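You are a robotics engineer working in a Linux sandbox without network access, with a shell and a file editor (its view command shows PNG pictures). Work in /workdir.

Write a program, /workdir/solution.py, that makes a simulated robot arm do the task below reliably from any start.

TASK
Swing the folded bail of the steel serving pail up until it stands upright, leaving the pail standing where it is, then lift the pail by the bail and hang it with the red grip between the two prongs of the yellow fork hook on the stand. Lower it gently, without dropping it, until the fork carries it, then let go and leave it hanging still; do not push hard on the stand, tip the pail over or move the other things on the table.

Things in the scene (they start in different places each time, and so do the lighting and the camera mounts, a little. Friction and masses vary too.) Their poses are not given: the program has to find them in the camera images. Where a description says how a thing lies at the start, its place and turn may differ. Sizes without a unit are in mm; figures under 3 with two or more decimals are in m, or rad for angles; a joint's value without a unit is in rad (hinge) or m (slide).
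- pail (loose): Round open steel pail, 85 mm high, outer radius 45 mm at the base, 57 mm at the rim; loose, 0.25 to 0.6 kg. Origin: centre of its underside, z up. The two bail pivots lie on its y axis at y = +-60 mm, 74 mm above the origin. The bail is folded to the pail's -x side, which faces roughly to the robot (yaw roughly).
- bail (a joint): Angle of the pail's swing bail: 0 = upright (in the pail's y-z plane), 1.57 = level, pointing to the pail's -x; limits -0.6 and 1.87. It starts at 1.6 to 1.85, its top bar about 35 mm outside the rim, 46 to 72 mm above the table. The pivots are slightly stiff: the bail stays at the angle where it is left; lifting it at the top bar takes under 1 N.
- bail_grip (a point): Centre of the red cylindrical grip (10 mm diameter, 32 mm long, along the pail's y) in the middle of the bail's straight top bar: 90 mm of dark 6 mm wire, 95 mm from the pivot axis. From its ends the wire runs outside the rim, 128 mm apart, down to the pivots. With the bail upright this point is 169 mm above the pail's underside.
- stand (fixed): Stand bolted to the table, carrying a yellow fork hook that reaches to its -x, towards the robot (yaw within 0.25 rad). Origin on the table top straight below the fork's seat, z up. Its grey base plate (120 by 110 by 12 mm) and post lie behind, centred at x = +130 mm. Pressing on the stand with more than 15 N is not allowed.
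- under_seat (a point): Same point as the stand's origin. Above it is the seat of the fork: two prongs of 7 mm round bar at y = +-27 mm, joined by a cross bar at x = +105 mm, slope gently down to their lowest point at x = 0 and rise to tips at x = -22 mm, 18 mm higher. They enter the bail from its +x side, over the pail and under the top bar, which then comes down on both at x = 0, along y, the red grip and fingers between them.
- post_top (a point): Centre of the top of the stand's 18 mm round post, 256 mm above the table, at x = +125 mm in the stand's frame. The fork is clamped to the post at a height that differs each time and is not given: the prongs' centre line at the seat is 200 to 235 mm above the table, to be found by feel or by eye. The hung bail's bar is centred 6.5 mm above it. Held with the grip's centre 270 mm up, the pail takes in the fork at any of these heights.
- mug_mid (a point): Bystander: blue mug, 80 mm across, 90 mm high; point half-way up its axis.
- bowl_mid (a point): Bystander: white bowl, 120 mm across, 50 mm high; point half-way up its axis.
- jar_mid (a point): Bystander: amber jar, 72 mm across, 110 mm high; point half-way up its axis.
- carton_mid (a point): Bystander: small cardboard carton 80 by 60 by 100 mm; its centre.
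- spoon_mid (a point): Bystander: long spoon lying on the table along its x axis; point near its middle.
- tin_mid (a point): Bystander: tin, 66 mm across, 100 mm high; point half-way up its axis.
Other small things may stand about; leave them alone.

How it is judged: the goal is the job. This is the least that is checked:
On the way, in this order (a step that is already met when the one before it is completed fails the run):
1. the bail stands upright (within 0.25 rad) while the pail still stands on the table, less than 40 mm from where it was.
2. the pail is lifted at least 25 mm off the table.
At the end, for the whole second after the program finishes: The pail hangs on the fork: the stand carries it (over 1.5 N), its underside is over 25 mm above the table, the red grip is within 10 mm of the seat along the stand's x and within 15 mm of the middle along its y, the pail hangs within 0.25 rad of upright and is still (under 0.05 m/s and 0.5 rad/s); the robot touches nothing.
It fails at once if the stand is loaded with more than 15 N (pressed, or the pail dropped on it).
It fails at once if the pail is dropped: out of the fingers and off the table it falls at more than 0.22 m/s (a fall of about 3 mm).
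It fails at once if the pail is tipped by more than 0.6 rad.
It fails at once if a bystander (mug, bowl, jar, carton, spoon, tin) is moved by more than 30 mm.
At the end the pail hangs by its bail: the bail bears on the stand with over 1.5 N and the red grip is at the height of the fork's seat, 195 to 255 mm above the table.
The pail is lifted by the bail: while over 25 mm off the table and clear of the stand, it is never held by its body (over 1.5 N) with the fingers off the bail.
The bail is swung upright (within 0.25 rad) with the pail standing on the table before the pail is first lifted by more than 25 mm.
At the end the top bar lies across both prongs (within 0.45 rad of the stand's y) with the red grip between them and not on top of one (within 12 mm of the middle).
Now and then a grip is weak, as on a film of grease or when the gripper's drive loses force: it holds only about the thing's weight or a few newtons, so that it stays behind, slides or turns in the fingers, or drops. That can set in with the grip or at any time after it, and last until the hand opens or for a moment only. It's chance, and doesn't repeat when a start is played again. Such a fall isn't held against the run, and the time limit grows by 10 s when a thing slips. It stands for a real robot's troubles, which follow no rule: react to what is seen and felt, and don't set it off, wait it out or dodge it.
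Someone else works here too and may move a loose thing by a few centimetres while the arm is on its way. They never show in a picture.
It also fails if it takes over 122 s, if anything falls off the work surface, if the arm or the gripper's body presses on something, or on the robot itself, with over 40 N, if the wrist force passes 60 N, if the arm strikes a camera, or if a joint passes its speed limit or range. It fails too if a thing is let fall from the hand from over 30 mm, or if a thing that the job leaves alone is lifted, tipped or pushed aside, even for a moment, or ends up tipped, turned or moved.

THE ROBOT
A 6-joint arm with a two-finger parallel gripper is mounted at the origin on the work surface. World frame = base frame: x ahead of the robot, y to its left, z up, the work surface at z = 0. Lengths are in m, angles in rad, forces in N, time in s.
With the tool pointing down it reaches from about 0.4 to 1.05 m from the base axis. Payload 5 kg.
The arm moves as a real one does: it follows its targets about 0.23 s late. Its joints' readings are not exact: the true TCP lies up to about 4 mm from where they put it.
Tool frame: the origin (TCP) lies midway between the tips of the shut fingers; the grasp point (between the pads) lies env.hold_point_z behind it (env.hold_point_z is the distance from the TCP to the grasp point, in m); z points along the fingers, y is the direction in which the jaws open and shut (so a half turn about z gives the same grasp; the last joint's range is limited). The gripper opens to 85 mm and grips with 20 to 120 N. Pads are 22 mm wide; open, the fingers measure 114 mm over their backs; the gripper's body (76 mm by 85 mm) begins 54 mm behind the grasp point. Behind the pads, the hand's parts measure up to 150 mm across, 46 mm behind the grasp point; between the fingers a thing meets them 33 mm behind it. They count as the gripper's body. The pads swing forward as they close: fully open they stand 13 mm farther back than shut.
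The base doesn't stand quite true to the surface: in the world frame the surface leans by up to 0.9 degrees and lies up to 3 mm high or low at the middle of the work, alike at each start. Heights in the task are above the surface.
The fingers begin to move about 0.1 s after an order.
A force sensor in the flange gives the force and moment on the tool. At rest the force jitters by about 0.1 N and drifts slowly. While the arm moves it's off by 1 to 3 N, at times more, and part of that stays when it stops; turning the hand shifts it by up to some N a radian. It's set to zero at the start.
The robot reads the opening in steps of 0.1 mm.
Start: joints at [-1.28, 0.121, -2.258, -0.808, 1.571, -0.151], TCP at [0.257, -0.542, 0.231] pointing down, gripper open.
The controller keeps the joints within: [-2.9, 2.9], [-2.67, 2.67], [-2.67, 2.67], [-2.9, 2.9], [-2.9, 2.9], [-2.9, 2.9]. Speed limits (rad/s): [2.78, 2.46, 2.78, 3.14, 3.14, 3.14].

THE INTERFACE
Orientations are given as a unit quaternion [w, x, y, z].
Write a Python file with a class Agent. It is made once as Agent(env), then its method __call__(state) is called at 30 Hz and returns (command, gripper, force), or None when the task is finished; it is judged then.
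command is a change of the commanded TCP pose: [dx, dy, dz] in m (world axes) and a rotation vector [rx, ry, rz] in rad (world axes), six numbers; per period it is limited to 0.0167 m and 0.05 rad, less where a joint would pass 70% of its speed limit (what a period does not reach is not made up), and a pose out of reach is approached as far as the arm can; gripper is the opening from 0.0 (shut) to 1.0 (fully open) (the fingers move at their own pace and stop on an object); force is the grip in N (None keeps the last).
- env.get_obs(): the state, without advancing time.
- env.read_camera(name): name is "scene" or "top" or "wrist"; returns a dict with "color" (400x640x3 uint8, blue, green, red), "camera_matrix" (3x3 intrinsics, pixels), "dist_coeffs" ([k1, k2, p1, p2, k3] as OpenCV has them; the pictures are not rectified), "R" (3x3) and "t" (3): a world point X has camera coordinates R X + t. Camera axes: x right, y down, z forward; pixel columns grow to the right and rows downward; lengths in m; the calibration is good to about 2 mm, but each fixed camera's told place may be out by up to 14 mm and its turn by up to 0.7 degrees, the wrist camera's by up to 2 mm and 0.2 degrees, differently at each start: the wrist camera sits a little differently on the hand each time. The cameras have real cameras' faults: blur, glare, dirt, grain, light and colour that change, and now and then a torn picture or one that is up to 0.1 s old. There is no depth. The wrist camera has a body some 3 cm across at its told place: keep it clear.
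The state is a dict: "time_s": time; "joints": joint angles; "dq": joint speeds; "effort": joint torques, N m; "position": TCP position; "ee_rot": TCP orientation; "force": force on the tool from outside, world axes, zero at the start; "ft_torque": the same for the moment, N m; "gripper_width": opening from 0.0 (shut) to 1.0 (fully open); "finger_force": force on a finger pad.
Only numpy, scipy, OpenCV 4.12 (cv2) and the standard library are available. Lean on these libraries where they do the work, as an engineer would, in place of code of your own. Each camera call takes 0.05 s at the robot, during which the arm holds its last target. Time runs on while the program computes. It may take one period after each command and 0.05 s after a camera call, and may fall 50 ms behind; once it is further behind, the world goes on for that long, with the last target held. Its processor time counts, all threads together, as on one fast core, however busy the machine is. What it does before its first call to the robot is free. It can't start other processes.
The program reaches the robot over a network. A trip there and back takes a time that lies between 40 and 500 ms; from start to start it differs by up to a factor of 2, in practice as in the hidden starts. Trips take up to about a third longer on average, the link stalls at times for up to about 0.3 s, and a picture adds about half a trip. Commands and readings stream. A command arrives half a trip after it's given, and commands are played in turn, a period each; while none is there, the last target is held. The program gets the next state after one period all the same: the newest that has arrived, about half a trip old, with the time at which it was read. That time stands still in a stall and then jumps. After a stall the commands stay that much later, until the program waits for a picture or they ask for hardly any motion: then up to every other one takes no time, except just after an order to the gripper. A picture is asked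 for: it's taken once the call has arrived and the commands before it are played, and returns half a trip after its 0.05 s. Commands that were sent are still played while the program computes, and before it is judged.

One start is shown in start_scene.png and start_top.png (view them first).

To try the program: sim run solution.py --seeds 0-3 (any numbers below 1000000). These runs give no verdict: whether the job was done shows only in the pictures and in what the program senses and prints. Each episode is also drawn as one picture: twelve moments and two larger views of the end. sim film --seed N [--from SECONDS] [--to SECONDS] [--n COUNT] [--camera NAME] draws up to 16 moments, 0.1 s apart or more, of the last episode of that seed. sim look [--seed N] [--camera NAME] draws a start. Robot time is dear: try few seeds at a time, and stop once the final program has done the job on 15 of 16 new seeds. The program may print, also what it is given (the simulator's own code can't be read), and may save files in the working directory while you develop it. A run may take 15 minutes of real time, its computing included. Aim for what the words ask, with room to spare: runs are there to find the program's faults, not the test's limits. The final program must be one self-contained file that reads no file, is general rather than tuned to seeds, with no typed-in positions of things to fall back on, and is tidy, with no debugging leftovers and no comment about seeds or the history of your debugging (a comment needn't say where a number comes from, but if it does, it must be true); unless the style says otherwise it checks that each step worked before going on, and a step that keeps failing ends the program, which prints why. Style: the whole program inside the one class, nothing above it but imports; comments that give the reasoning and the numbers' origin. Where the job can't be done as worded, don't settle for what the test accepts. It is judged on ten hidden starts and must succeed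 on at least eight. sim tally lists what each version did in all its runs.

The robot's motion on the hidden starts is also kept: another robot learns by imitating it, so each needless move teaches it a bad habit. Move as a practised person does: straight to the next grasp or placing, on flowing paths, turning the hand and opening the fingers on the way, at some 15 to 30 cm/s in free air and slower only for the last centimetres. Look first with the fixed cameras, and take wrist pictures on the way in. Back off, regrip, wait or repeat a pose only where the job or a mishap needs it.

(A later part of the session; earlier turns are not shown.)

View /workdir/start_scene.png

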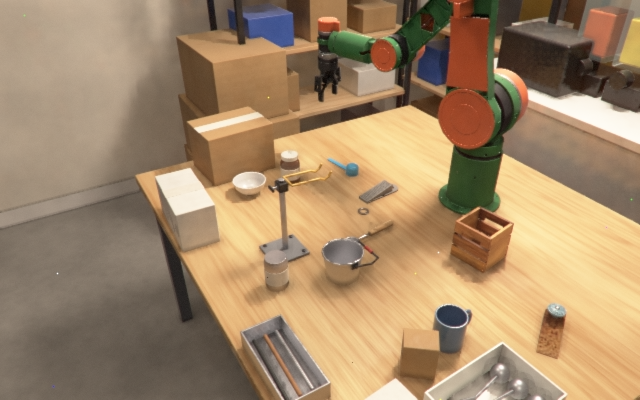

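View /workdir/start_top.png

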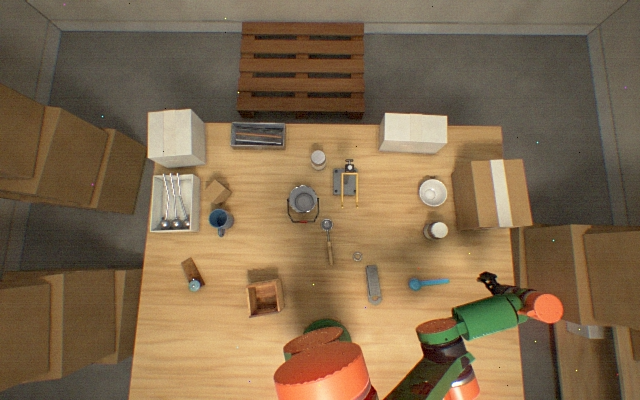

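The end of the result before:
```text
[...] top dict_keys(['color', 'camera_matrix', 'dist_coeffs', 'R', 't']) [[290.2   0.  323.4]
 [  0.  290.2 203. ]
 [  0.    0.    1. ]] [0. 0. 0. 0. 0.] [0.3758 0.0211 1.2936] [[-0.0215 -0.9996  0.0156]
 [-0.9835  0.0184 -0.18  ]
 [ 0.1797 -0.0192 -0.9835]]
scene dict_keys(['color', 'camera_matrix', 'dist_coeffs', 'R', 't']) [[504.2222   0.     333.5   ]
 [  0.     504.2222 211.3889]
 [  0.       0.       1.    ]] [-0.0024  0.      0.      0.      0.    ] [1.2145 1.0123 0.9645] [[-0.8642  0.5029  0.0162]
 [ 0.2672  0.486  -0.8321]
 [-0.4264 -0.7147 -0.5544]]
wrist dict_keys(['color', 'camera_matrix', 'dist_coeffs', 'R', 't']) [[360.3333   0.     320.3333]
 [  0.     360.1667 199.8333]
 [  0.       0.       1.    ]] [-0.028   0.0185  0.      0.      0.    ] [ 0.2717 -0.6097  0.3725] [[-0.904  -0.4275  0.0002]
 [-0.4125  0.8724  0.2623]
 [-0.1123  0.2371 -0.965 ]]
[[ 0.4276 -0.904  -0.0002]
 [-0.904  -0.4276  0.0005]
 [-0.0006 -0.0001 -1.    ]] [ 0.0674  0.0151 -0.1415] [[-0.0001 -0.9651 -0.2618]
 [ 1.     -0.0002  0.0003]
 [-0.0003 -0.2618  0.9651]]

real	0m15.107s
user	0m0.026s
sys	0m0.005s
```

```bash
cd /workdir; i=0; for n in 369201 602606 378430 455055 949799 299276 534739 202593 460700 170211 472901 631117; do mv data/s_$n.pkl data/start_$(printf %02d $i).pkl; i=$((i+1)); done
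cat > rect.py <<'E'
import pickle,glob,numpy as np,cv2
def proj(c,X):
    return cv2.projectPoints(X.reshape(-1,3),cv2.Rodrigues(c['R'])[0],c['t'],c['camera_matrix'],c['dist_coeffs'])[0].reshape(X.shape[:-1]+(2,))
out=[]
for f in sorted(glob.glob('data/start_*')):
    d=pickle.load(open(f,'rb'));c=d['top']
    xs=np.arange(0.85,0.40,-0.0015);ys=np.arange(0.48,-0.48,-0.0015)
    X=np.stack(np.broadcast_arrays(xs[:,None],ys[None],0.07),-1).astype(float)
    uv=proj(c,X).astype(np.float32)
    out.append(cv2.remap(c['color'],uv[...,0],uv[...,1],cv2.INTER_CUBIC))
cv2.imwrite('m.png',np.vstack([np.hstack(out[i:i+3]) for i in range(0,12,3)]))
E
python3 rect.py
```

View /workdir/m.png

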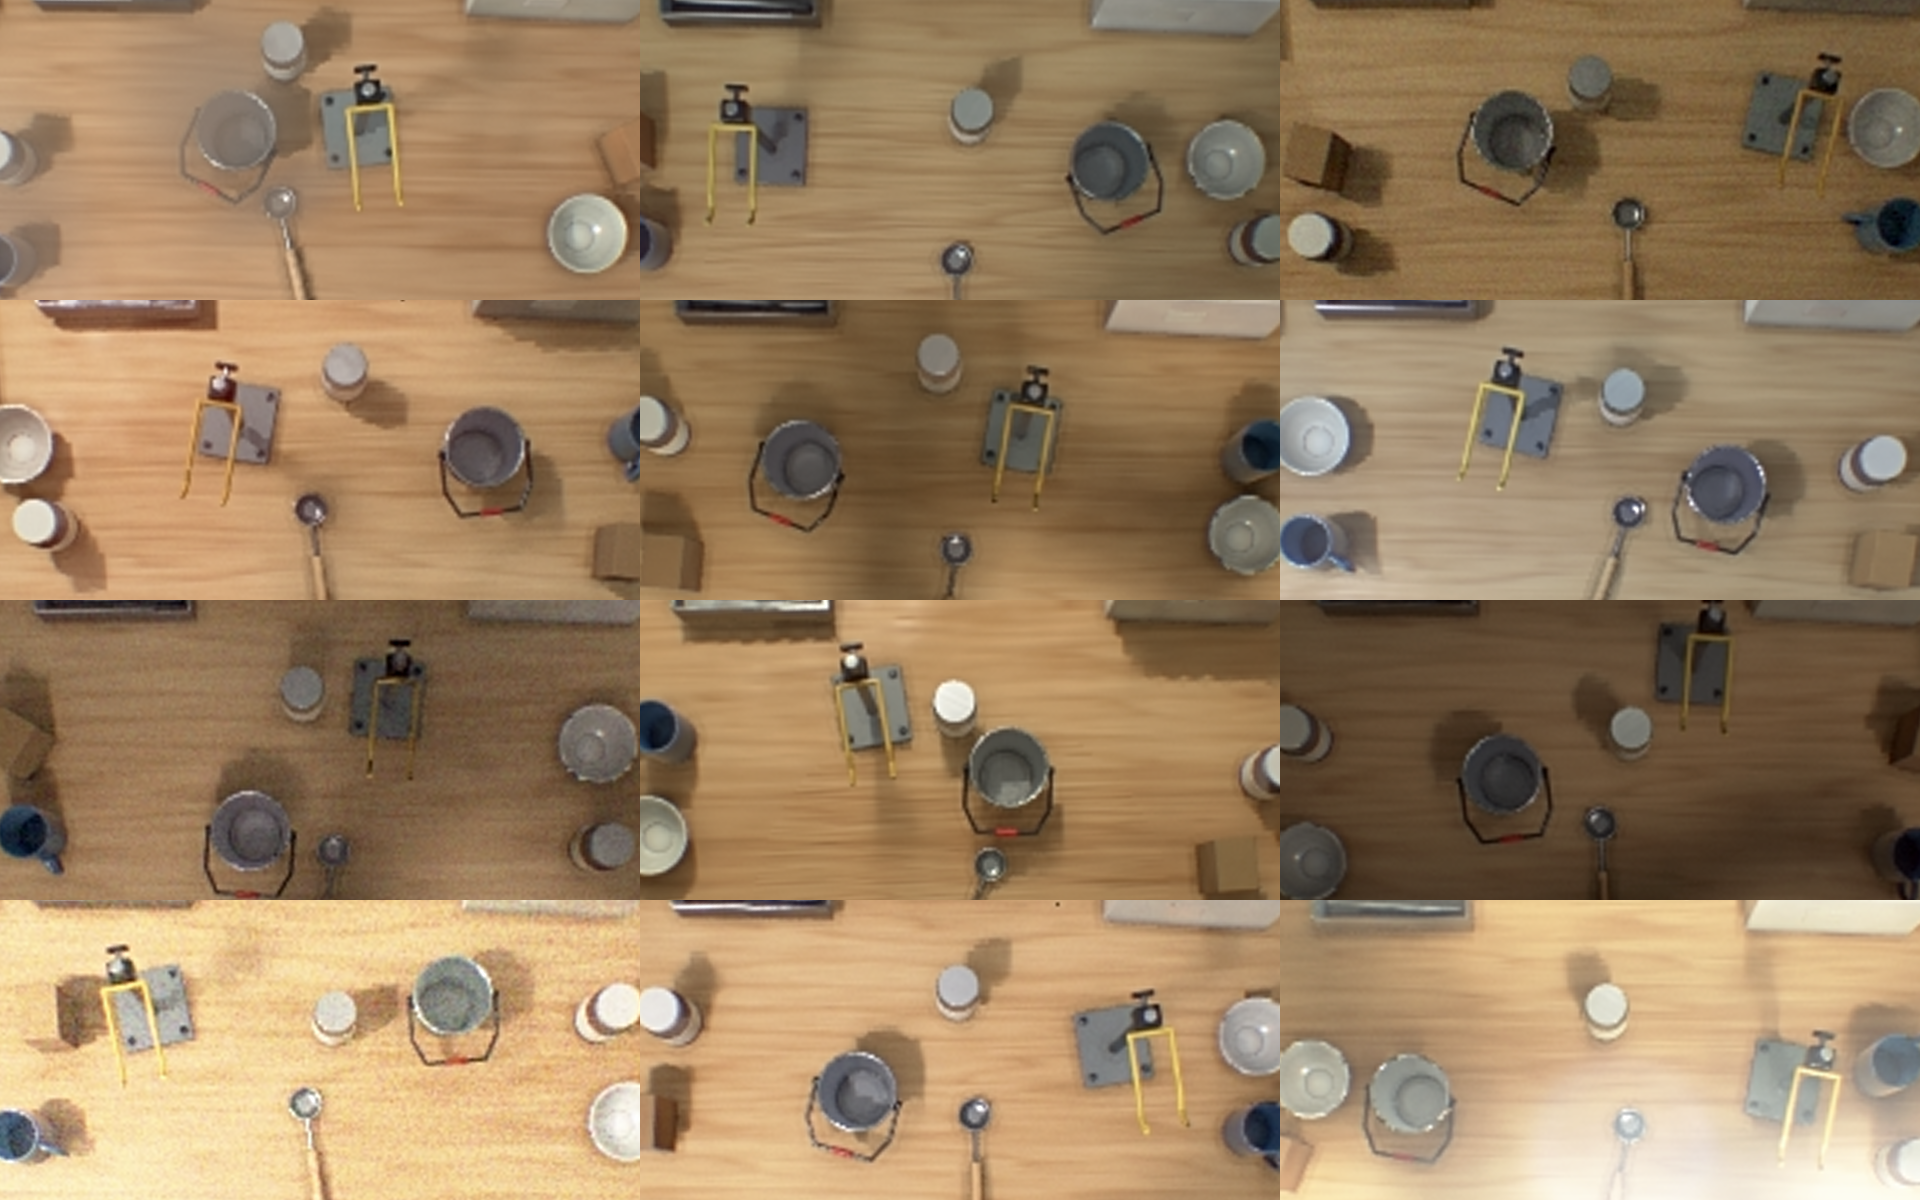

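```bash
cd /workdir; cat > feat.py <<'E'
import pickle,glob,numpy as np,cv2
out=[]
for i in [0,2,8,9,11]:
    d=pickle.load(open('data/start_%02d.pkl'%i,'rb'));c=d['top']
    L=np.log(cv2.GaussianBlur(c['color'].astype(np.float32),(0,0),0.7)+8)
    b,g,r=cv2.split(L)
    row=[]
    for F in [g,b-r,r-g,g-b]:
        F=F[130:260,190:450]
        F=(F-np.median(F))*(200 if len(row)==0 else 400)+128
        row.append(cv2.resize(np.clip(F,0,255).astype(np.uint8),None,fx=1.9,fy=1.9))
    out.append(np.hstack(row))
cv2.imwrite('m.png',np.vstack(out))
E
python3 feat.py
```

View /workdir/m.png

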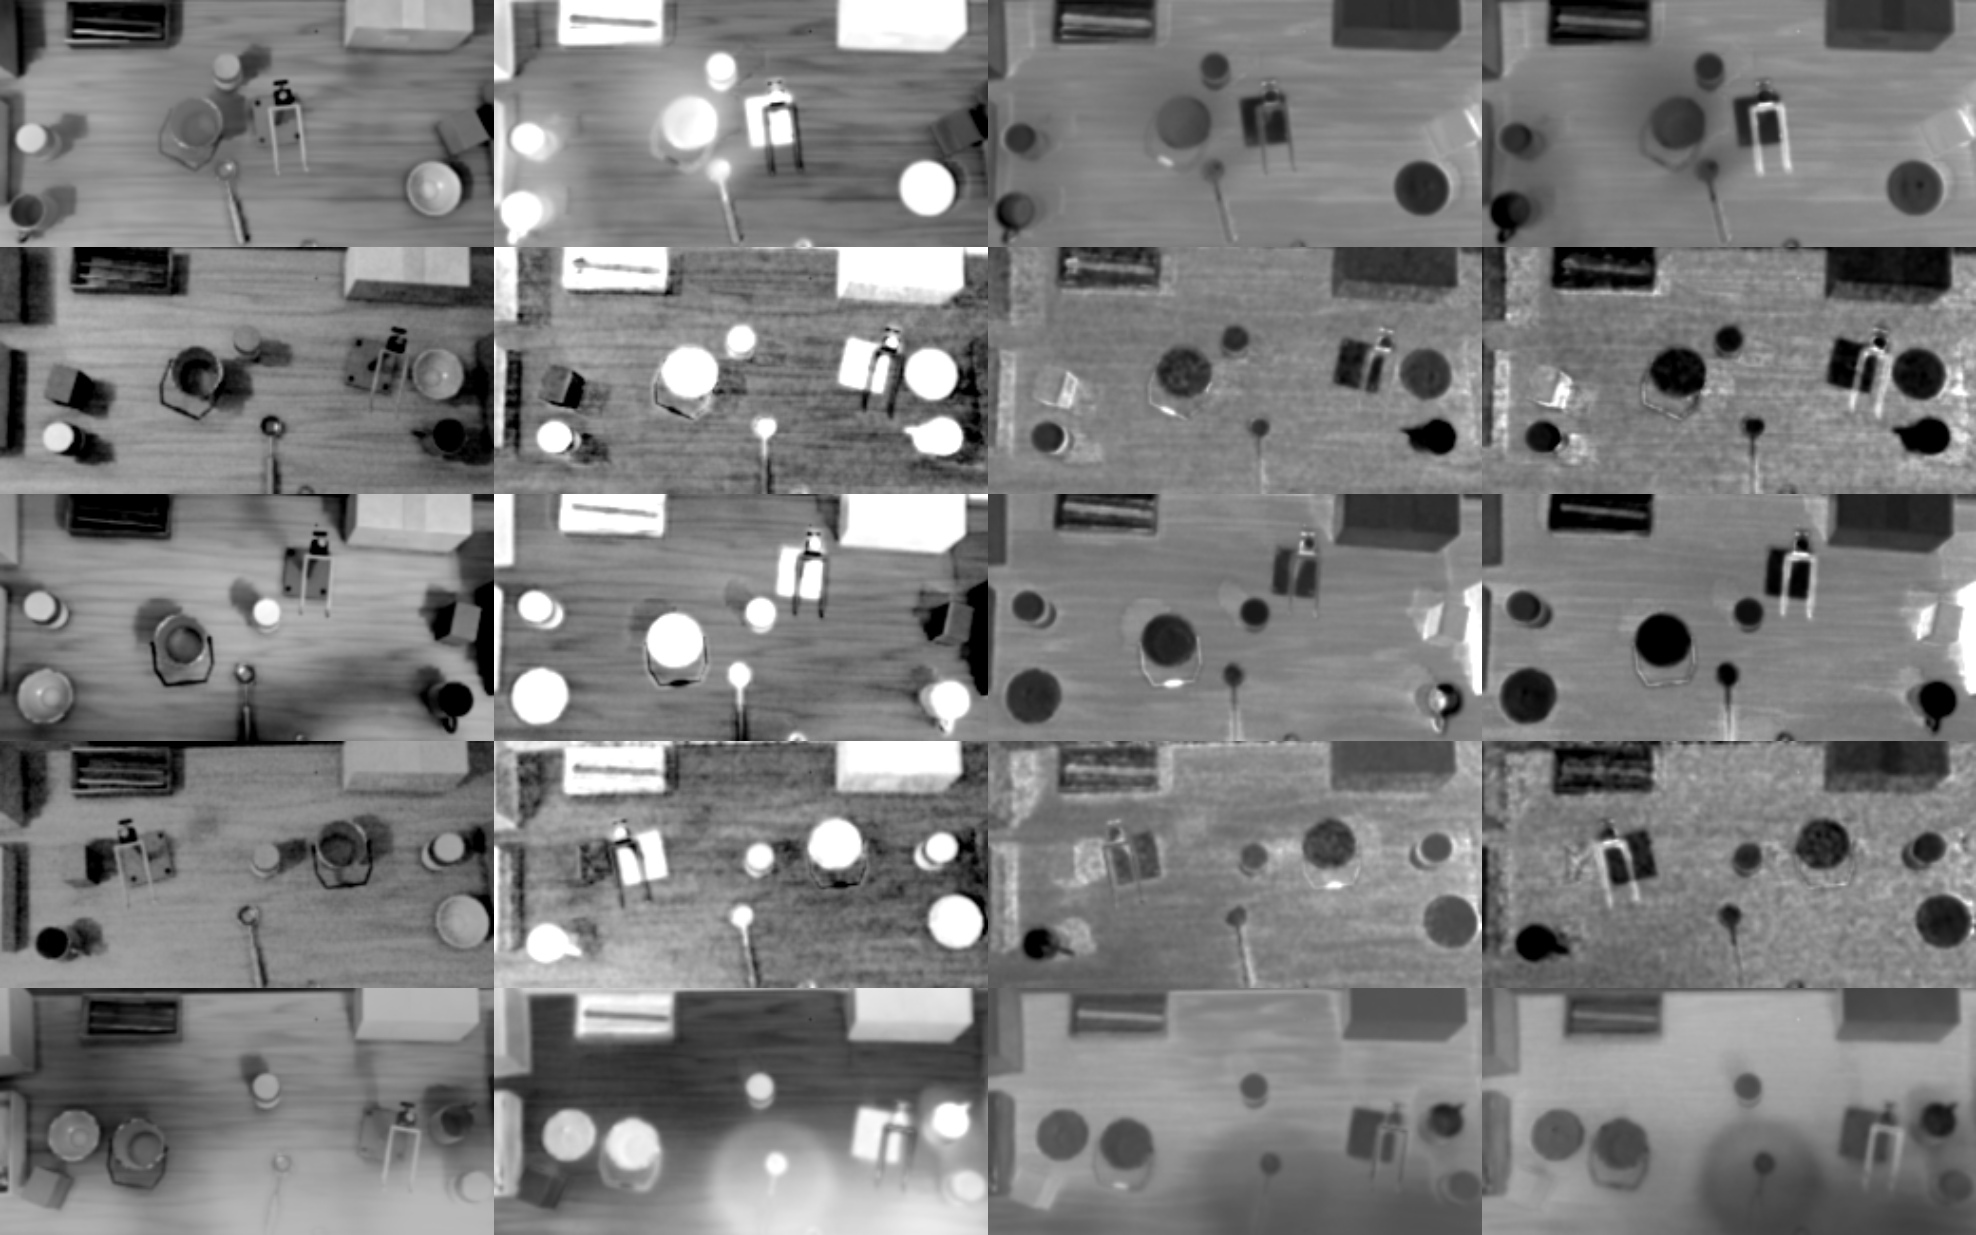

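```bash
cd /workdir; cat > vis0.py <<'E'
import numpy as np, cv2
def proj(c,X):
    P=X@c['R'].T+c['t']; z=np.maximum(P[...,2:],1e-3); p=P[...,:2]/z
    r2=np.minimum((p*p).sum(-1,keepdims=True),4); k=c['dist_coeffs']; K=c['camera_matrix']
    return p*(1+r2*(k[0]+r2*k[1]))*[K[0,0],K[1,1]]+K[:2,2]
def feats(c):
    b,g,r=cv2.split(np.log(cv2.GaussianBlur(c['color'].astype(np.float32),(0,0),0.7)+8))
    return dict(dark=-g,grey=b-r,red=r-g,yellow=g-b)
def ortho(c,F,z,s=0.003):
    xs=np.arange(0.35,0.95,s);ys=np.arange(-.5,.5,s)
    X=np.stack(np.broadcast_arrays(xs[:,None],ys[None],z),-1).astype(float)
    uv=proj(c,X).astype(np.float32)
    return cv2.remap(F,uv,None,cv2.INTER_LINEAR,borderMode=cv2.BORDER_REPLICATE),xs,ys
def coarse(c):
    F=feats(c);s=.003
    def th(I): return I-cv2.medianBlur(I,5) if 0 else I-cv2.GaussianBlur(I,(0,0),4)
    def kern(pts,yaw,n=60):
        K=np.zeros((2*n+1,2*n+1),np.float32);co,si=np.cos(yaw),np.sin(yaw)
        P=np.array(pts)@np.array([[co,si],[-si,co]])/s+n
        np.add.at(K,(np.round(P[:,0]).astype(int),np.round(P[:,1]).astype(int)),1/len(P));return K
    def line(*p): return np.vstack([np.linspace(a,b,12) for a,b in zip(p,p[1:])])
    G,xs,ys=ortho(c,F['grey'],.08);D=np.clip(th(ortho(c,F['dark'],.07)[0]),-.1,.15);Rd=np.clip(th(ortho(c,F['red'],.06)[0]),-.1,.15)
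    a=np.linspace(0,6.28,40);C=np.c_[np.cos(a),np.sin(a)]
    disc=cv2.filter2D(G,-1,kern(C*.047,0)-kern(C*.072,0))
    best=[]
    for yaw in np.arange(-.7,.71,.1):
        S=np.minimum(disc,.25)*.5+cv2.filter2D(D,-1,kern(line((0,.064),(-.055,.064),(-.093,.045),(-.093,-.045),(-.055,-.064),(0,-.064)),yaw))+cv2.filter2D(Rd,-1,kern(line((-.093,-.012),(-.093,.012)),yaw))
        i,j=np.unravel_index(S.argmax(),S.shape);best.append((S[i,j],xs[i],ys[j],yaw))
    pail=max(best)
    Y=np.clip(th(ortho(c,F['yellow'],.225)[0]),-.1,.1);best=[]
    for yaw in np.arange(-.35,.36,.05):
        S=cv2.filter2D(Y,-1,kern(line((-.02,.027),(.105,.027),(.105,-.027),(-.02,-.027)),yaw))
        i,j=np.unravel_index(S.argmax(),S.shape);best.append((S[i,j],xs[i],ys[j],yaw))
    return pail,max(best)
if __name__=='__main__':
    import pickle,glob,time
    for f in sorted(glob.glob('data/start_*')):
        t=time.time();print(np.round(coarse(pickle.load(open(f,'rb'))['top']),3).ravel(),time.time()-t)
E
python3 vis0.py
```

```text
[ 0.274  0.653  0.124 -0.5    0.098  0.545 -0.077  0.1  ] 0.16812849044799805
[ 0.424  0.605 -0.221  0.4    0.096  0.518  0.301 -0.05 ] 0.15842986106872559
[ 0.41   0.65   0.13  -0.4    0.091  0.566 -0.263 -0.3  ] 0.15976667404174805
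[ 0.399  0.623 -0.248  0.1    0.092  0.554  0.151 -0.15 ] 0.16470098495483398
[ 0.422  0.608  0.235 -0.4    0.093  0.542 -0.074 -0.15 ] 0.16311168670654297
[ 0.414  0.572 -0.188 -0.3    0.097  0.572  0.154 -0.25 ] 0.15897798538208008
[ 0.422  0.503  0.103 -0.1    0.086  0.581 -0.092 -0.05 ] 0.16373157501220703
[ 0.418  0.593 -0.071 -0.     0.084  0.572  0.118  0.15 ] 0.16094446182250977
[ 0.425  0.584  0.145  0.1    0.096  0.638 -0.134 -0.05 ] 0.15691113471984863
[ 0.419  0.701 -0.197  0.1    0.09   0.575  0.235  0.25 ] 0.15781307220458984
[ 0.408  0.563  0.151 -0.3    0.096  0.518 -0.266  0.2  ] 0.15899395942687988
[ 0.307  0.557  0.283 -0.1    0.056  0.461 -0.266 -0.2  ] 0.16052651405334473
```

```bash
cd /workdir; python3 - <<'E'
src=open('vis0.py').read().split("if __name__")[0]
src+='''
import pickle
from scipy.spatial.transform import Rotation as Ro
class Agent:
    def __init__(s,env):
        s.env=env;s.g=None;s.grip=1.;s.force=20;s.pics=[];s.log=[]
    def __call__(s,st):
        s.st=st
        if s.g is None:
            s.p=st['position'].copy();q=st['ee_rot'];s.R=Ro.from_quat(np.r_[q[1:],q[0]]);s.g=s.run()
        s.log.append((st,s.p.copy(),s.R.as_rotvec(),s.grip))
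        try: c=next(s.g)
        except StopIteration:
            pickle.dump((s.pics,s.log,s.co),open('data/p1_%d.pkl'%s.id,'wb'));print(s.id);return None
        return c,s.grip,s.force
    def go(s,p,R,T):
        p0,R0=s.p.copy(),s.R;rv=(R*R0.inv()).as_rotvec();n=int(T*30)
        for i in range(1,n+1):
            u=i/n;u=u*u*(3-2*u);pn=p0+(p-p0)*u;Rn=Ro.from_rotvec(rv*u)*R0
            c=np.r_[pn-s.p,(Rn*s.R.inv()).as_rotvec()];s.p,s.R=pn,Rn;yield c
    def wait(s,T):
        for i in range(int(T*30)): yield np.zeros(6)
    def pic(s,tag):
        yield from s.wait(.5)
        s.pics.append((tag,s.env.read_camera('wrist'),s.env.get_obs()))
    def ori(s,yaw,tilt):
        return Ro.from_euler('z',yaw)*Ro.from_euler('y',-tilt)*Ro.from_matrix([[0,1,0],[1,0,0],[0,0,-1]])
    def run(s):
        c=s.env.read_camera('top');s.id=int(c['color'].sum()%100000);pail,stand=s.co=coarse(c)
        yaw=pail[3];ex=np.array([np.cos(yaw),np.sin(yaw),0]);ey=np.array([-ex[1],ex[0],0]);ez=np.array([0,0,1.])
        g=np.r_[pail[1:3],.06]-.093*ex
        R=s.ori(yaw,.6);z=R.apply([0,0,1])
        yield from s.go(np.array([.33,g[1]/2-.27,.31]),Ro.from_euler('z',1.3)*s.R,1.5)
        yield from s.go(g-z*.2,R,2);yield from s.pic('p')
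        yield from s.go(g-z*.12,R,.8);yield from s.pic('p')
        s.grip=.4
        yield from s.go(g-z*.05,R,.8);yield from s.pic('p')
        yield from s.go(g+ez*.15+.04*ex,s.ori(yaw,0),1.2);yield from s.pic('p')
        s.grip=.12
        yield from s.go(g+ez*.25-.04*ex,s.ori(yaw,0),1.2);yield from s.pic('p')
        yaw=stand[3];ex=np.array([np.cos(yaw),np.sin(yaw),0]);ey=np.array([-ex[1],ex[0],0]);g=np.r_[stand[1:3],.29]
        R=s.ori(yaw,0)
        yield from s.go(g-.07*ex-.06*ey+.02*ez,R,2);yield from s.pic('s')
        yield from s.go(g-.06*ex-.02*ez,R,.8);yield from s.pic('s')
        yield from s.go(g,R,.8);yield from s.pic('s')
        yield from s.go(g+.02*ex+.03*ez-.08*ey,R,.8);yield from s.pic('s')
        yield from s.go(g-.07*ex+.02*ez,s.ori(yaw,.6),1.2);yield from s.pic('s')
'''
open('probe1.py','w').write(src)
E
sim run probe1.py --seeds 1-2; ls pics data
```

```text
seed 1: ran (23.71 s, 0.12 s of it while the program computed)
  peaks (forces smoothed over 0.04 s; joint_speed as a share of its limit): {'wrist_N': 0.73, 'joint_speed': 0.43}
  printed:
    2606
seed 2: ran (24.51 s, 0.13 s of it while the program computed)
  peaks (forces smoothed over 0.04 s; joint_speed as a share of its limit): {'wrist_N': 0.86, 'joint_speed': 0.54}; upsets: ['pail was moved 19 mm at 7.7 s']
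  printed:
    78430
seed 1 drawn, picture: /workdir/pics/film_14_1.png
seed 2 drawn, picture: /workdir/pics/film_14_2.png
2 run
data:
p1_2606.pkl
p1_78430.pkl
start_00.pkl
start_01.pkl
start_02.pkl
start_03.pkl
start_04.pkl
start_05.pkl
start_06.pkl
start_07.pkl
start_08.pkl
start_09.pkl
start_10.pkl
start_11.pkl

pics:
film_14_1.png
film_14_2.png
look_1.png
look_2.png
look_3.png
look_4.png
look_5.png
look_6.png
look_7.png
```

```bash
cd /workdir; python3 -c "
import pickle,cv2,numpy as np
P=pickle.load(open('data/p1_2606.pkl','rb'))[0];Q=pickle.load(open('data/p1_78430.pkl','rb'))[0]
I=[p[1]['color'] for p in P]+[Q[1][1]['color'],Q[6][1]['color']]
cv2.imwrite('m.png',np.vstack([np.hstack(I[i:i+3]) for i in range(0,12,3)]))"
```

View /workdir/m.png

View /workdir/pics/film_14_1.png

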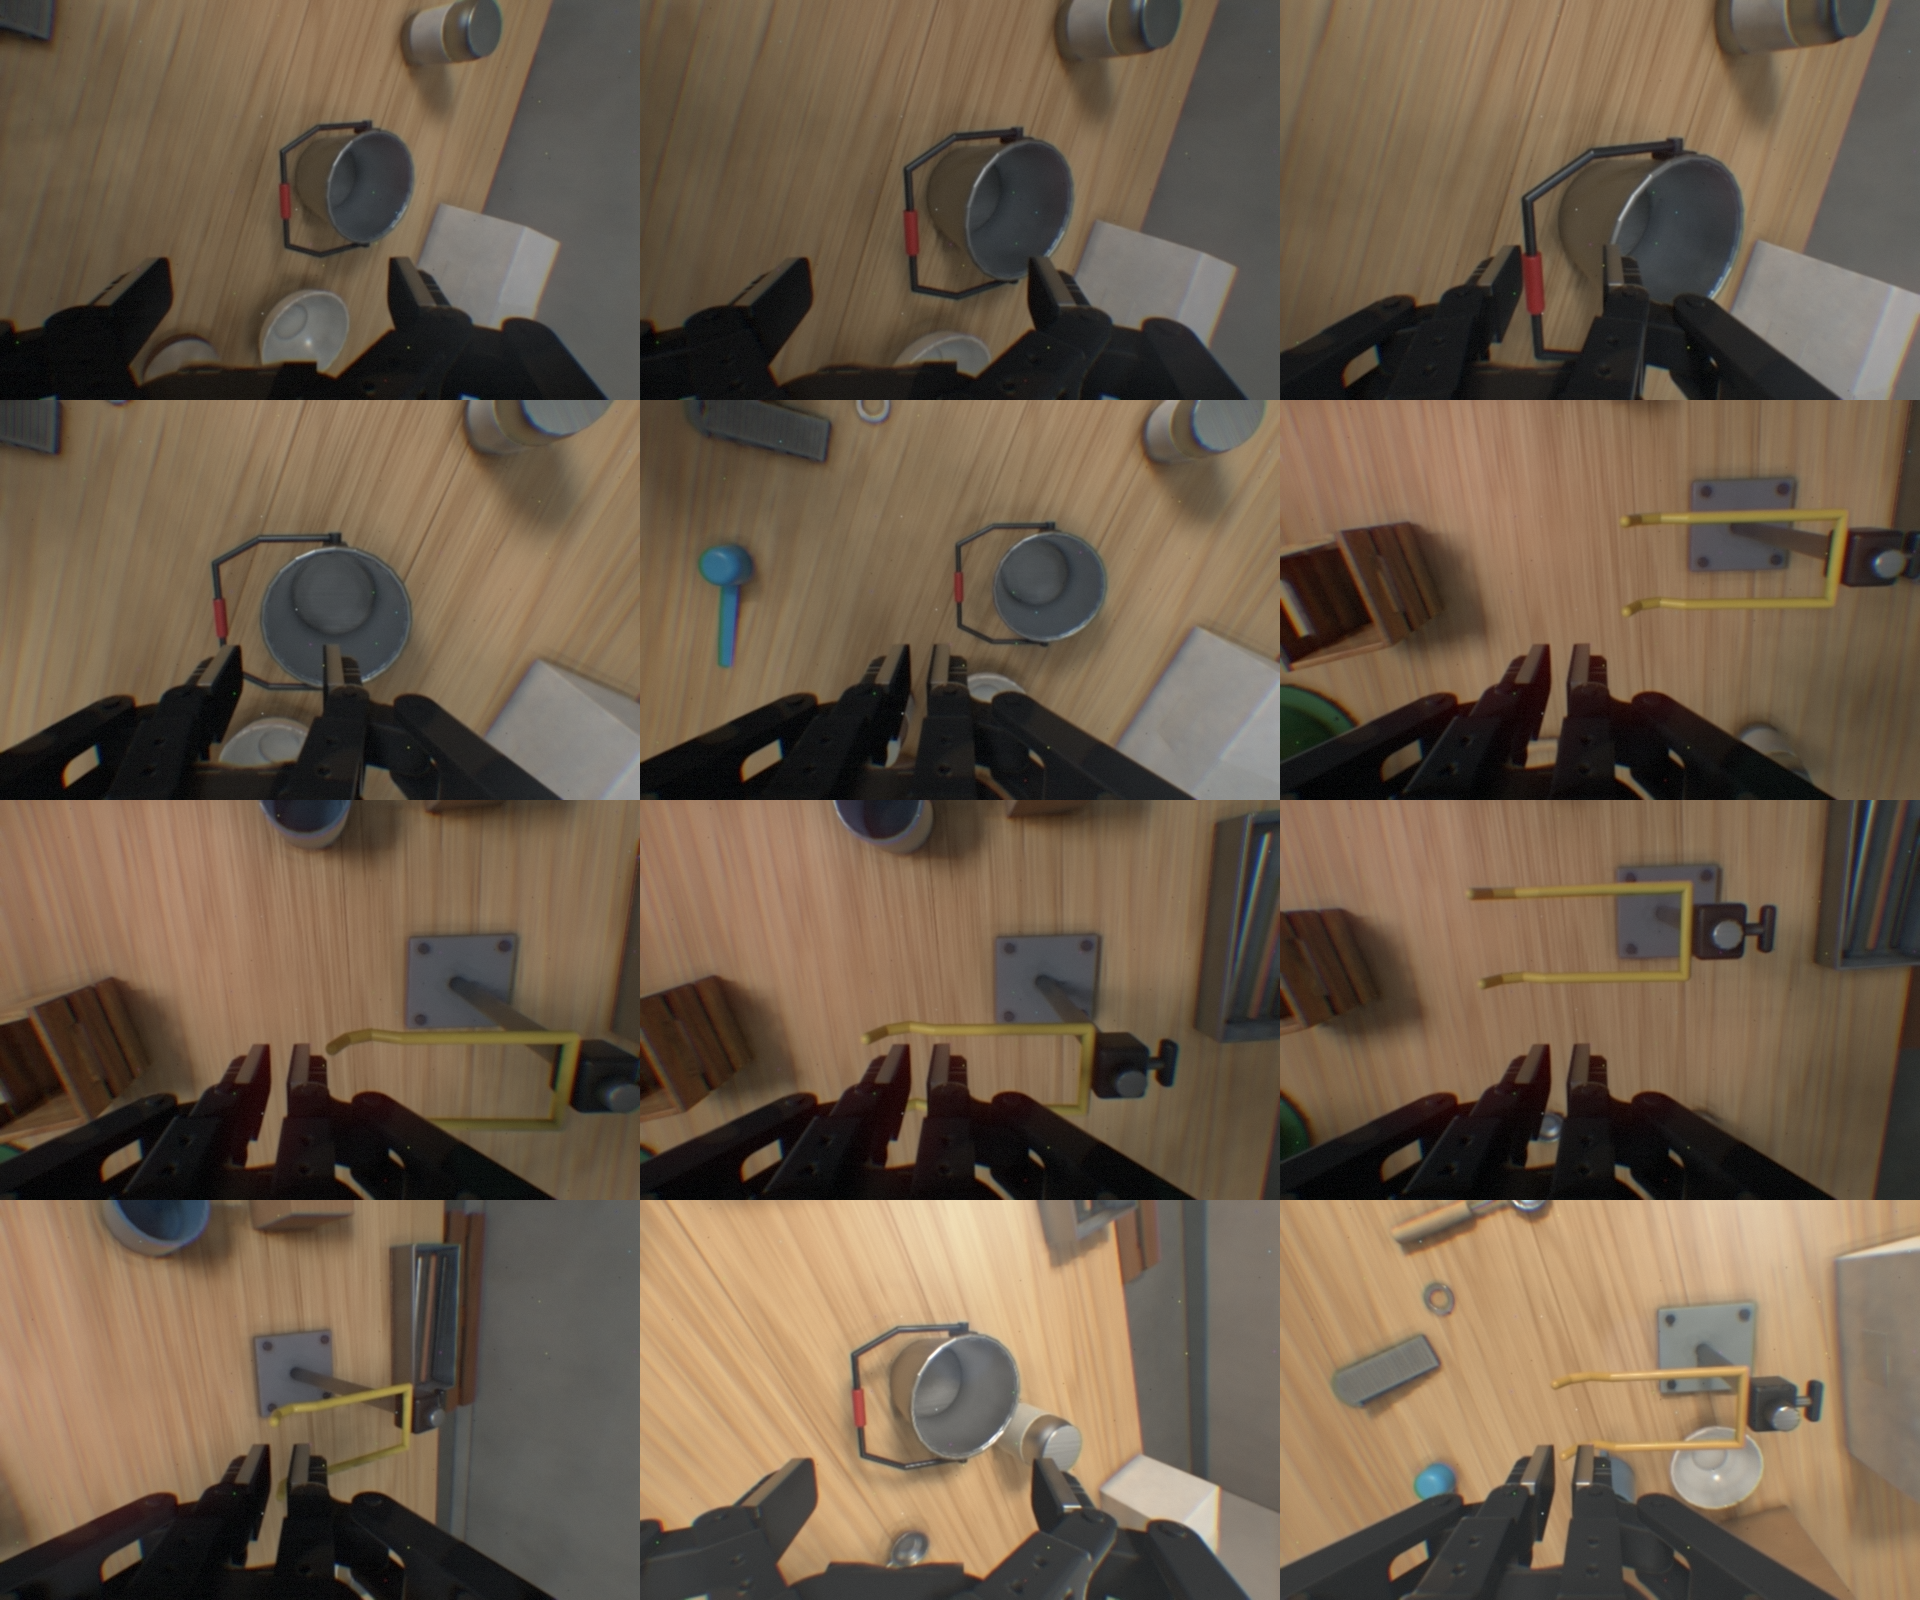

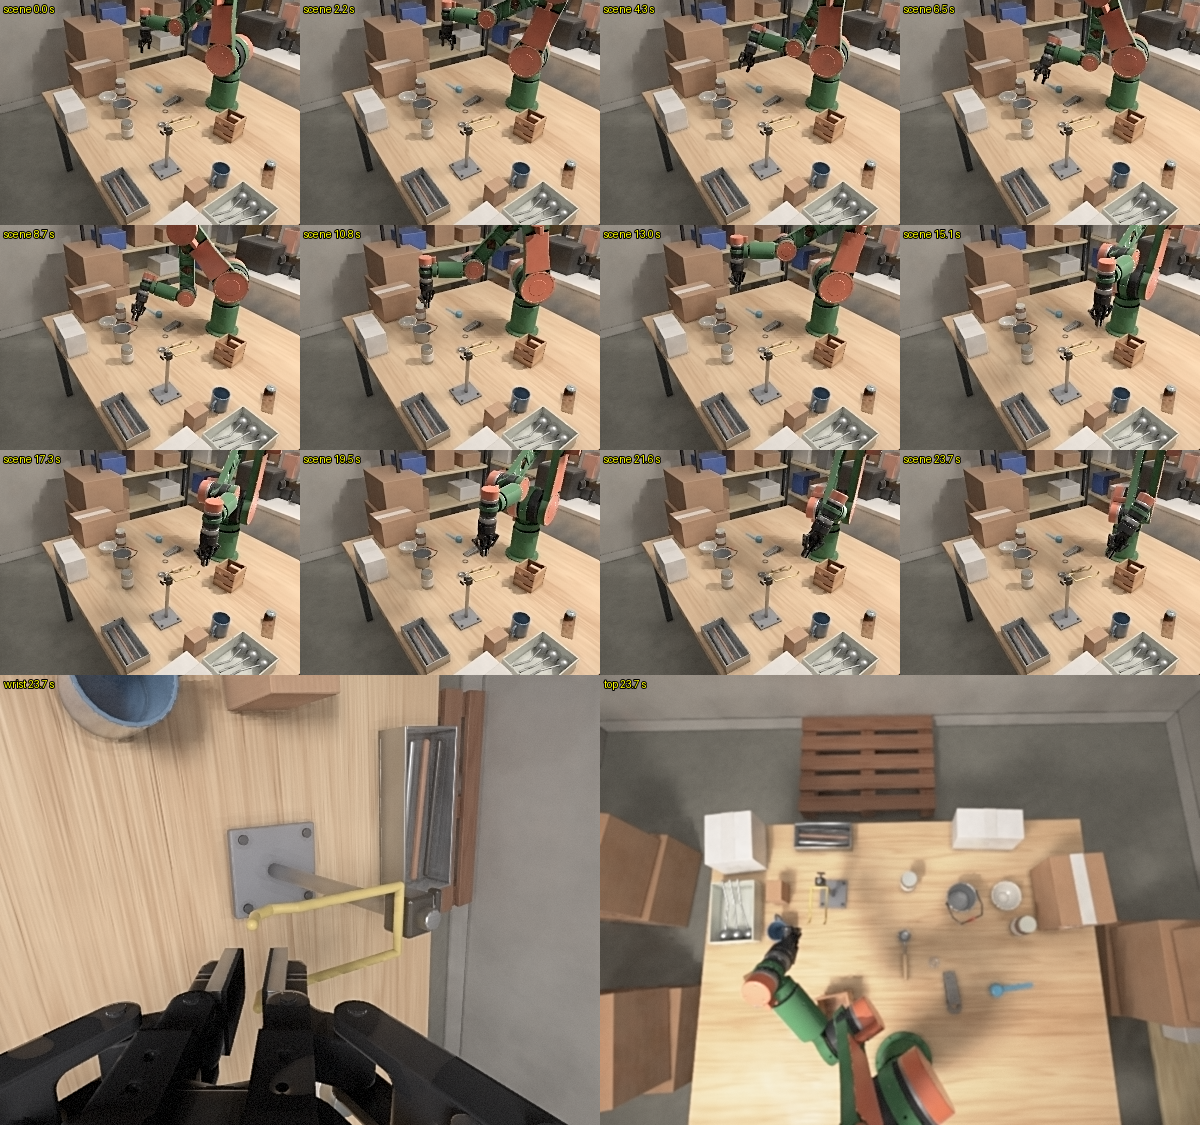

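```bash
cd /workdir; cat > kin.py <<'E'
import pickle,numpy as np
from scipy.spatial.transform import Rotation as Ro
from scipy.optimize import least_squares
np.set_printoptions(precision=4,suppress=True,linewidth=160)
L=pickle.load(open('data/p1_2606.pkl','rb'))[1]+pickle.load(open('data/p1_78430.pkl','rb'))[1]
Q=np.array([l[0]['joints'] for l in L]);P=np.array([l[0]['position'] for l in L]);R=Ro.from_quat(np.array([np.roll(l[0]['ee_rot'],-1) for l in L]))
if __name__=='__main__':
  for l in L[::25]: print(round(l[0]['time_s'],2),l[0]['joints'],l[0]['position'],(l[0]['position']-l[1])*1000,l[0]['force'],round(l[0]['gripper_width'],3))
  # planar regress
  z=R.apply([0,0,1]);c,s=np.cos(Q[:,0]),np.sin(Q[:,0])
  r=P[:,0]*c+P[:,1]*s;t=-P[:,0]*s+P[:,1]*c;zr=z[:,0]*c+z[:,1]*s;zt=-z[:,0]*s+z[:,1]*c
  for s3 in(1,-1):
   for s4 in (1,-1):
    a=[Q[:,1],Q[:,1]+s3*Q[:,2],Q[:,1]+s3*Q[:,2]+s4*Q[:,3]]
    A=np.c_[np.ones(len(Q)),np.sin(a).T,np.cos(a).T]
    for y in (r,P[:,2]):
        A2=np.c_[A,zr if y is r else z[:,2]]
        w=np.linalg.lstsq(A2,y,rcond=None)[0];print(s3,s4,w,np.std(A2@w-y))
  A=np.c_[np.ones(len(Q)),zt];w=np.linalg.lstsq(A,t,rcond=None)[0];print(w,np.std(A@w-t))
E
python3 kin.py
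```

```text
0.0 [-1.2801  0.1213 -2.2581 -0.808   1.5708 -0.1511] [ 0.2565 -0.5423  0.2311] [0. 0. 0.] [0. 0. 0.] 1.0
1.23 [-1.2462  0.0536 -2.2858 -0.7681  1.5708 -0.3485] [ 0.2695 -0.5179  0.2452] [-29.8334 -59.3627 -31.9167] [-0.5539  0.6572  0.1255] 1.0
2.06 [-1.0811 -0.2204 -2.3519 -0.5653  1.5708 -1.1157] [ 0.3232 -0.4144  0.3045] [ -8.4849 -17.7033  -3.804 ] [ 0.3862  3.9649 -0.6416] 1.0
2.89 [-1.049  -0.2497 -2.4809 -0.7609  1.6594 -1.553 ] [ 0.3468 -0.3809  0.2947] [-25.8999 -31.0011  27.1602] [-0.7843  6.222   0.9504] 1.0
3.73 [-1.0731 -0.0579 -2.6648 -1.189   2.0329 -2.5788] [ 0.3957 -0.3229  0.2428] [-17.9493 -19.7981  16.0885] [-2.9409  7.5767 -1.4819] 1.0
4.94 [-1.0049  0.0848 -2.6549 -1.3048  2.148  -2.899 ] [ 0.4393 -0.2876  0.2255] [19.3364 11.6388  7.8393] [-5.0193  5.6686 -0.5309] 1.0
5.78 [-0.9315  0.4071 -2.6173 -1.6298  2.1383 -2.8147] [ 0.4711 -0.2736  0.1732] [14.1402  9.9771 14.1613] [-5.3852  6.5011 -1.1314] 1.0
6.99 [-0.9026  0.5194 -2.5902 -1.7448  2.1309 -2.7787] [ 0.4845 -0.2695  0.1575] [ 0.5835  2.6729 41.249 ] [-4.8045  5.9186  0.0437] 0.663
8.2 [-0.8305  0.7901 -2.4872 -1.9511  2.1152 -2.6967] [ 0.5176 -0.2548  0.1023] [23.6605 13.1653  0.0914] [-4.6568  6.4256 -0.635 ] 0.4
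9.03 [-0.7162  0.5321 -2.4595 -1.6125  1.9109 -2.6171] [ 0.5377 -0.2459  0.1334] [ -8.6204  -0.0894 -59.5805] [-5.1318  5.8091 -1.6869] 0.4
10.24 [-0.5126  0.221  -2.2209 -0.882   1.5508 -2.4534] [ 0.58   -0.2281  0.2098] [23.9561 13.6262 -0.4483] [-3.4927  6.0016 -0.1173] 0.4
11.07 [-0.5434  0.1176 -2.2408 -0.8003  1.5506 -2.4845] [ 0.5586 -0.2373  0.2408] [ 62.1688  29.5742 -50.3246] [-4.7309  6.9108  1.0109] 0.12
11.91 [-0.6226 -0.1048 -2.2546 -0.5909  1.5515 -2.5637] [ 0.5072 -0.2584  0.3079] [24.6918 14.369  -2.1042] [-3.4939  6.3309 -0.1149] 0.12
13.12 [-0.544  -0.1799 -2.3091 -0.5689  1.5519 -2.4355] [ 0.5032 -0.2039  0.3103] [  34.776  -125.7477    0.2804] [-3.0987  6.7124  1.0164] 0.12
13.96 [-0.0046 -0.3369 -2.407  -0.4957  1.5498 -1.6501] [0.4825 0.0832 0.311 ] [  34.6565 -123.0357    1.0319] [-3.5556  8.4846  1.0698] 0.12
14.79 [ 0.3365 -0.1997 -2.3055 -0.518   1.5545 -1.1584] [0.4685 0.2555 0.3099] [23.4377 10.9733 -0.1095] [-1.9463  6.2305 -0.1528] 0.12
16.01 [ 0.3887 -0.1004 -2.2829 -0.5922  1.5556 -1.1028] [0.4758 0.2886 0.2889] [ 17.7032 -15.3663  18.8559] [-2.1863  5.4552  0.8638] 0.12
17.23 [ 0.4315 -0.012  -2.2581 -0.6577  1.5563 -1.0595] [0.4823 0.3178 0.2703] [-2.0015 15.1083 -8.4514] [-3.1925  7.1874 -0.2388] 0.12
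18.06 [ 0.3892  0.0671 -2.1205 -0.5993  1.5563 -1.1012] [0.5392 0.3151 0.2888] [21.1935 14.1282 -1.2422] [-1.9757  7.3507 -0.3162] 0.12
19.27 [ 0.3444  0.0364 -2.1206 -0.5696  1.5548 -1.1471] [0.5478 0.2885 0.3001] [ 14.1719  66.8149 -19.3296] [-0.557   7.1352 -1.032 ] 0.12
20.49 [ 0.254  -0.0278 -2.1291 -0.5153  1.5534 -1.2372] [0.558  0.234  0.3201] [34.9088  3.2116  1.3693] [-2.3346  7.1665 -0.8569] 0.12
21.32 [ 0.4158 -0.0257 -2.4231 -1.1204  1.4012 -1.0977] [0.5116 0.2819 0.3167] [ 61.7941 -20.9353   6.5112] [-3.004   6.2184 -0.859 ] 0.12
0.65 [-1.2801  0.1213 -2.2581 -0.808   1.5708 -0.1511] [ 0.2565 -0.5423  0.2311] [ -3.5738 -17.2694  -3.8375] [ 0.0999 -0.1979  0.0183] 1.0
1.49 [-1.1701 -0.1517 -2.4388 -0.7126  1.5708 -0.4504] [ 0.2804 -0.4303  0.2561] [ -32.7007 -161.6294  -35.7077] [ 1.5887 -1.1722 -1.4683] 1.0
2.32 [-0.7833 -0.7492 -2.5983 -0.2881  1.5708 -0.9062] [ 0.3288 -0.2     0.3108] [-12.7447 -48.222    8.3542] [0.0721 1.6473 0.2199] 1.0
3.15 [-0.389  -0.7718 -2.6726 -0.4667  1.5014 -0.8425] [ 0.3869 -0.0784  0.3193] [ -27.5429 -148.7688   64.3389] [ 0.4104 -0.024   1.4225] 1.0
3.98 [ 0.2842 -0.0953 -2.643  -1.2904  1.2204 -0.7853] [0.4805 0.1516 0.2929] [ 20.2105 -58.5484  67.8088] [ 0.0969  2.9525 -0.9053] 1.0
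5.28 [ 0.4059  0.1175 -2.5823 -1.4997  1.146  -0.8312] [0.4999 0.2092 0.2849] [21.3604  6.7366 88.7435] [-1.2847  1.2992 -0.382 ] 1.0
6.1 [ 0.3454  0.4361 -2.5188 -1.7698  1.1672 -0.8921] [0.5375 0.1927 0.2193] [35.5645  0.1339 60.2709] [-1.6512  2.1064 -1.3177] 1.0
7.39 [ 0.3263  0.52   -2.4877 -1.8424  1.1762 -0.9119] [0.5515 0.188  0.2054] [ 13.8825  10.4708 103.0149] [-2.1556  2.0615 -0.6949] 0.407
8.68 [ 0.2888  0.7016 -2.4077 -1.955   1.191  -0.9488] [0.5778 0.1763 0.161 ] [31.5771  2.4448 46.0424] [-1.3459  1.3533 -0.6431] 0.4
9.51 [ 0.1831  0.3027 -2.2982 -1.2154  1.3925 -0.9994] [0.6122 0.1635 0.215 ] [12.283  12.3056  7.1443] [-2.6395 -0.375  -1.7414] 0.4
10.8 [ 0.099   0.1797 -2.0145 -0.5602  1.551  -1.0713] [0.6406 0.1498 0.2695] [46.6596 -3.9632 49.5808] [-1.4291  1.1569 -0.2543] 0.4
11.63 [ 0.1275  0.0412 -2.0318 -0.4416  1.5528 -1.0432] [0.6064 0.1646 0.3187] [ 76.3805 -16.1225  12.171 ] [-1.2205  1.8955 -1.385 ] 0.12
12.92 [ 0.1626 -0.0966 -2.0274 -0.2959  1.555  -1.0077] [0.5671 0.1808 0.3697] [40.8777 12.5345 59.6913] [-1.6303  0.9293 -0.0992] 0.12
13.75 [ 0.0133 -0.1723 -2.0932 -0.2911  1.5454 -1.1757] [0.5592 0.0919 0.3706] [ 55.9257 162.8115  60.586 ] [-0.9197  1.6622 -1.2957] 0.12
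14.58 [-0.4751 -0.1881 -2.1213 -0.3247  1.5181 -1.7179] [ 0.5313 -0.1855  0.3701] [ 49.3533 108.0096  60.099 ] [-2.5019  3.4522 -0.0924] 0.12
15.87 [-0.6504 -0.0909 -2.0472 -0.3587  1.5106 -1.9206] [ 0.5209 -0.3004  0.3697] [35.2904 -9.2527 65.9262] [-1.914   2.8426  0.3443] 0.12
16.69 [-0.5775 -0.058  -2.092  -0.431   1.512  -1.8487] [ 0.5409 -0.2609  0.34  ] [ 32.1933 -15.5853  69.9916] [-2.3663  1.107  -0.7069] 0.12
17.99 [-0.5489 -0.0366 -2.0975 -0.4561  1.5136 -1.8186] [ 0.5512 -0.2468  0.3301] [-3.0524 12.5828 44.2165] [-2.4473  1.2922 -0.1767] 0.12
19.27 [-0.5282  0.0759 -1.9297 -0.4009  1.5142 -1.7981] [ 0.6054 -0.2639  0.3496] [39.5864  2.6628 58.3189] [-2.0407  2.1586 -0.2644] 0.12
20.1 [-0.5907  0.1009 -1.8584 -0.3587  1.513  -1.8596] [ 0.6034 -0.312   0.3674] [41.9128 33.3839 47.3546] [-2.0976  2.2155 -0.325 ] 0.12
21.38 [-0.6331  0.1219 -1.8055 -0.3332  1.511  -1.9032] [ 0.6014 -0.3465  0.3802] [ 60.8844 -35.8093  63.6094] [-0.9885  1.8838 -0.8303] 0.12
22.22 [-0.6319 -0.0567 -2.3617 -1.1287  1.6489 -1.8752] [ 0.556  -0.2727  0.373 ] [ 56.8789 -30.3571  63.0088] [ 0.0208  0.7378 -0.3188] 0.12
1 1 [ 0.1624 -0.0709  0.0413 -0.034   0.5502  0.3291 -0.0998  0.2353] 0.0023601035030007406
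1 1 [ 0.4115 -0.982  -0.6739  0.2124  0.0373  0.338   0.0741  0.3671] 0.004567603443162549
1 -1 [ 0.4106 -0.1697 -0.1425 -0.0456  0.155   0.24    0.0107  0.1754] 0.009525269918863892
1 -1 [ 0.5025 -0.7685 -0.2946  0.1201  0.5157  0.1906  0.0792  0.7317] 0.012086911268105136
-1 1 [-0.      0.4156  0.4133  0.2575  0.     -0.     -0.      0.2315] 1.474327364416991e-16
-1 1 [0.3491 0.     0.     0.     0.4156 0.4133 0.2575 0.2315] 1.4736347734319164e-16
-1 -1 [ 0.3381  0.413   0.3488 -0.0108 -0.0012  0.0797 -0.0237  0.1774] 0.0013287533283289933
-1 -1 [ 0.4643  0.0267  0.3669 -0.1344  0.2334  0.363   0.0846  0.374 ] 0.01174083864455638
[0.0903 0.2315] 5.748119075079588e-17
```

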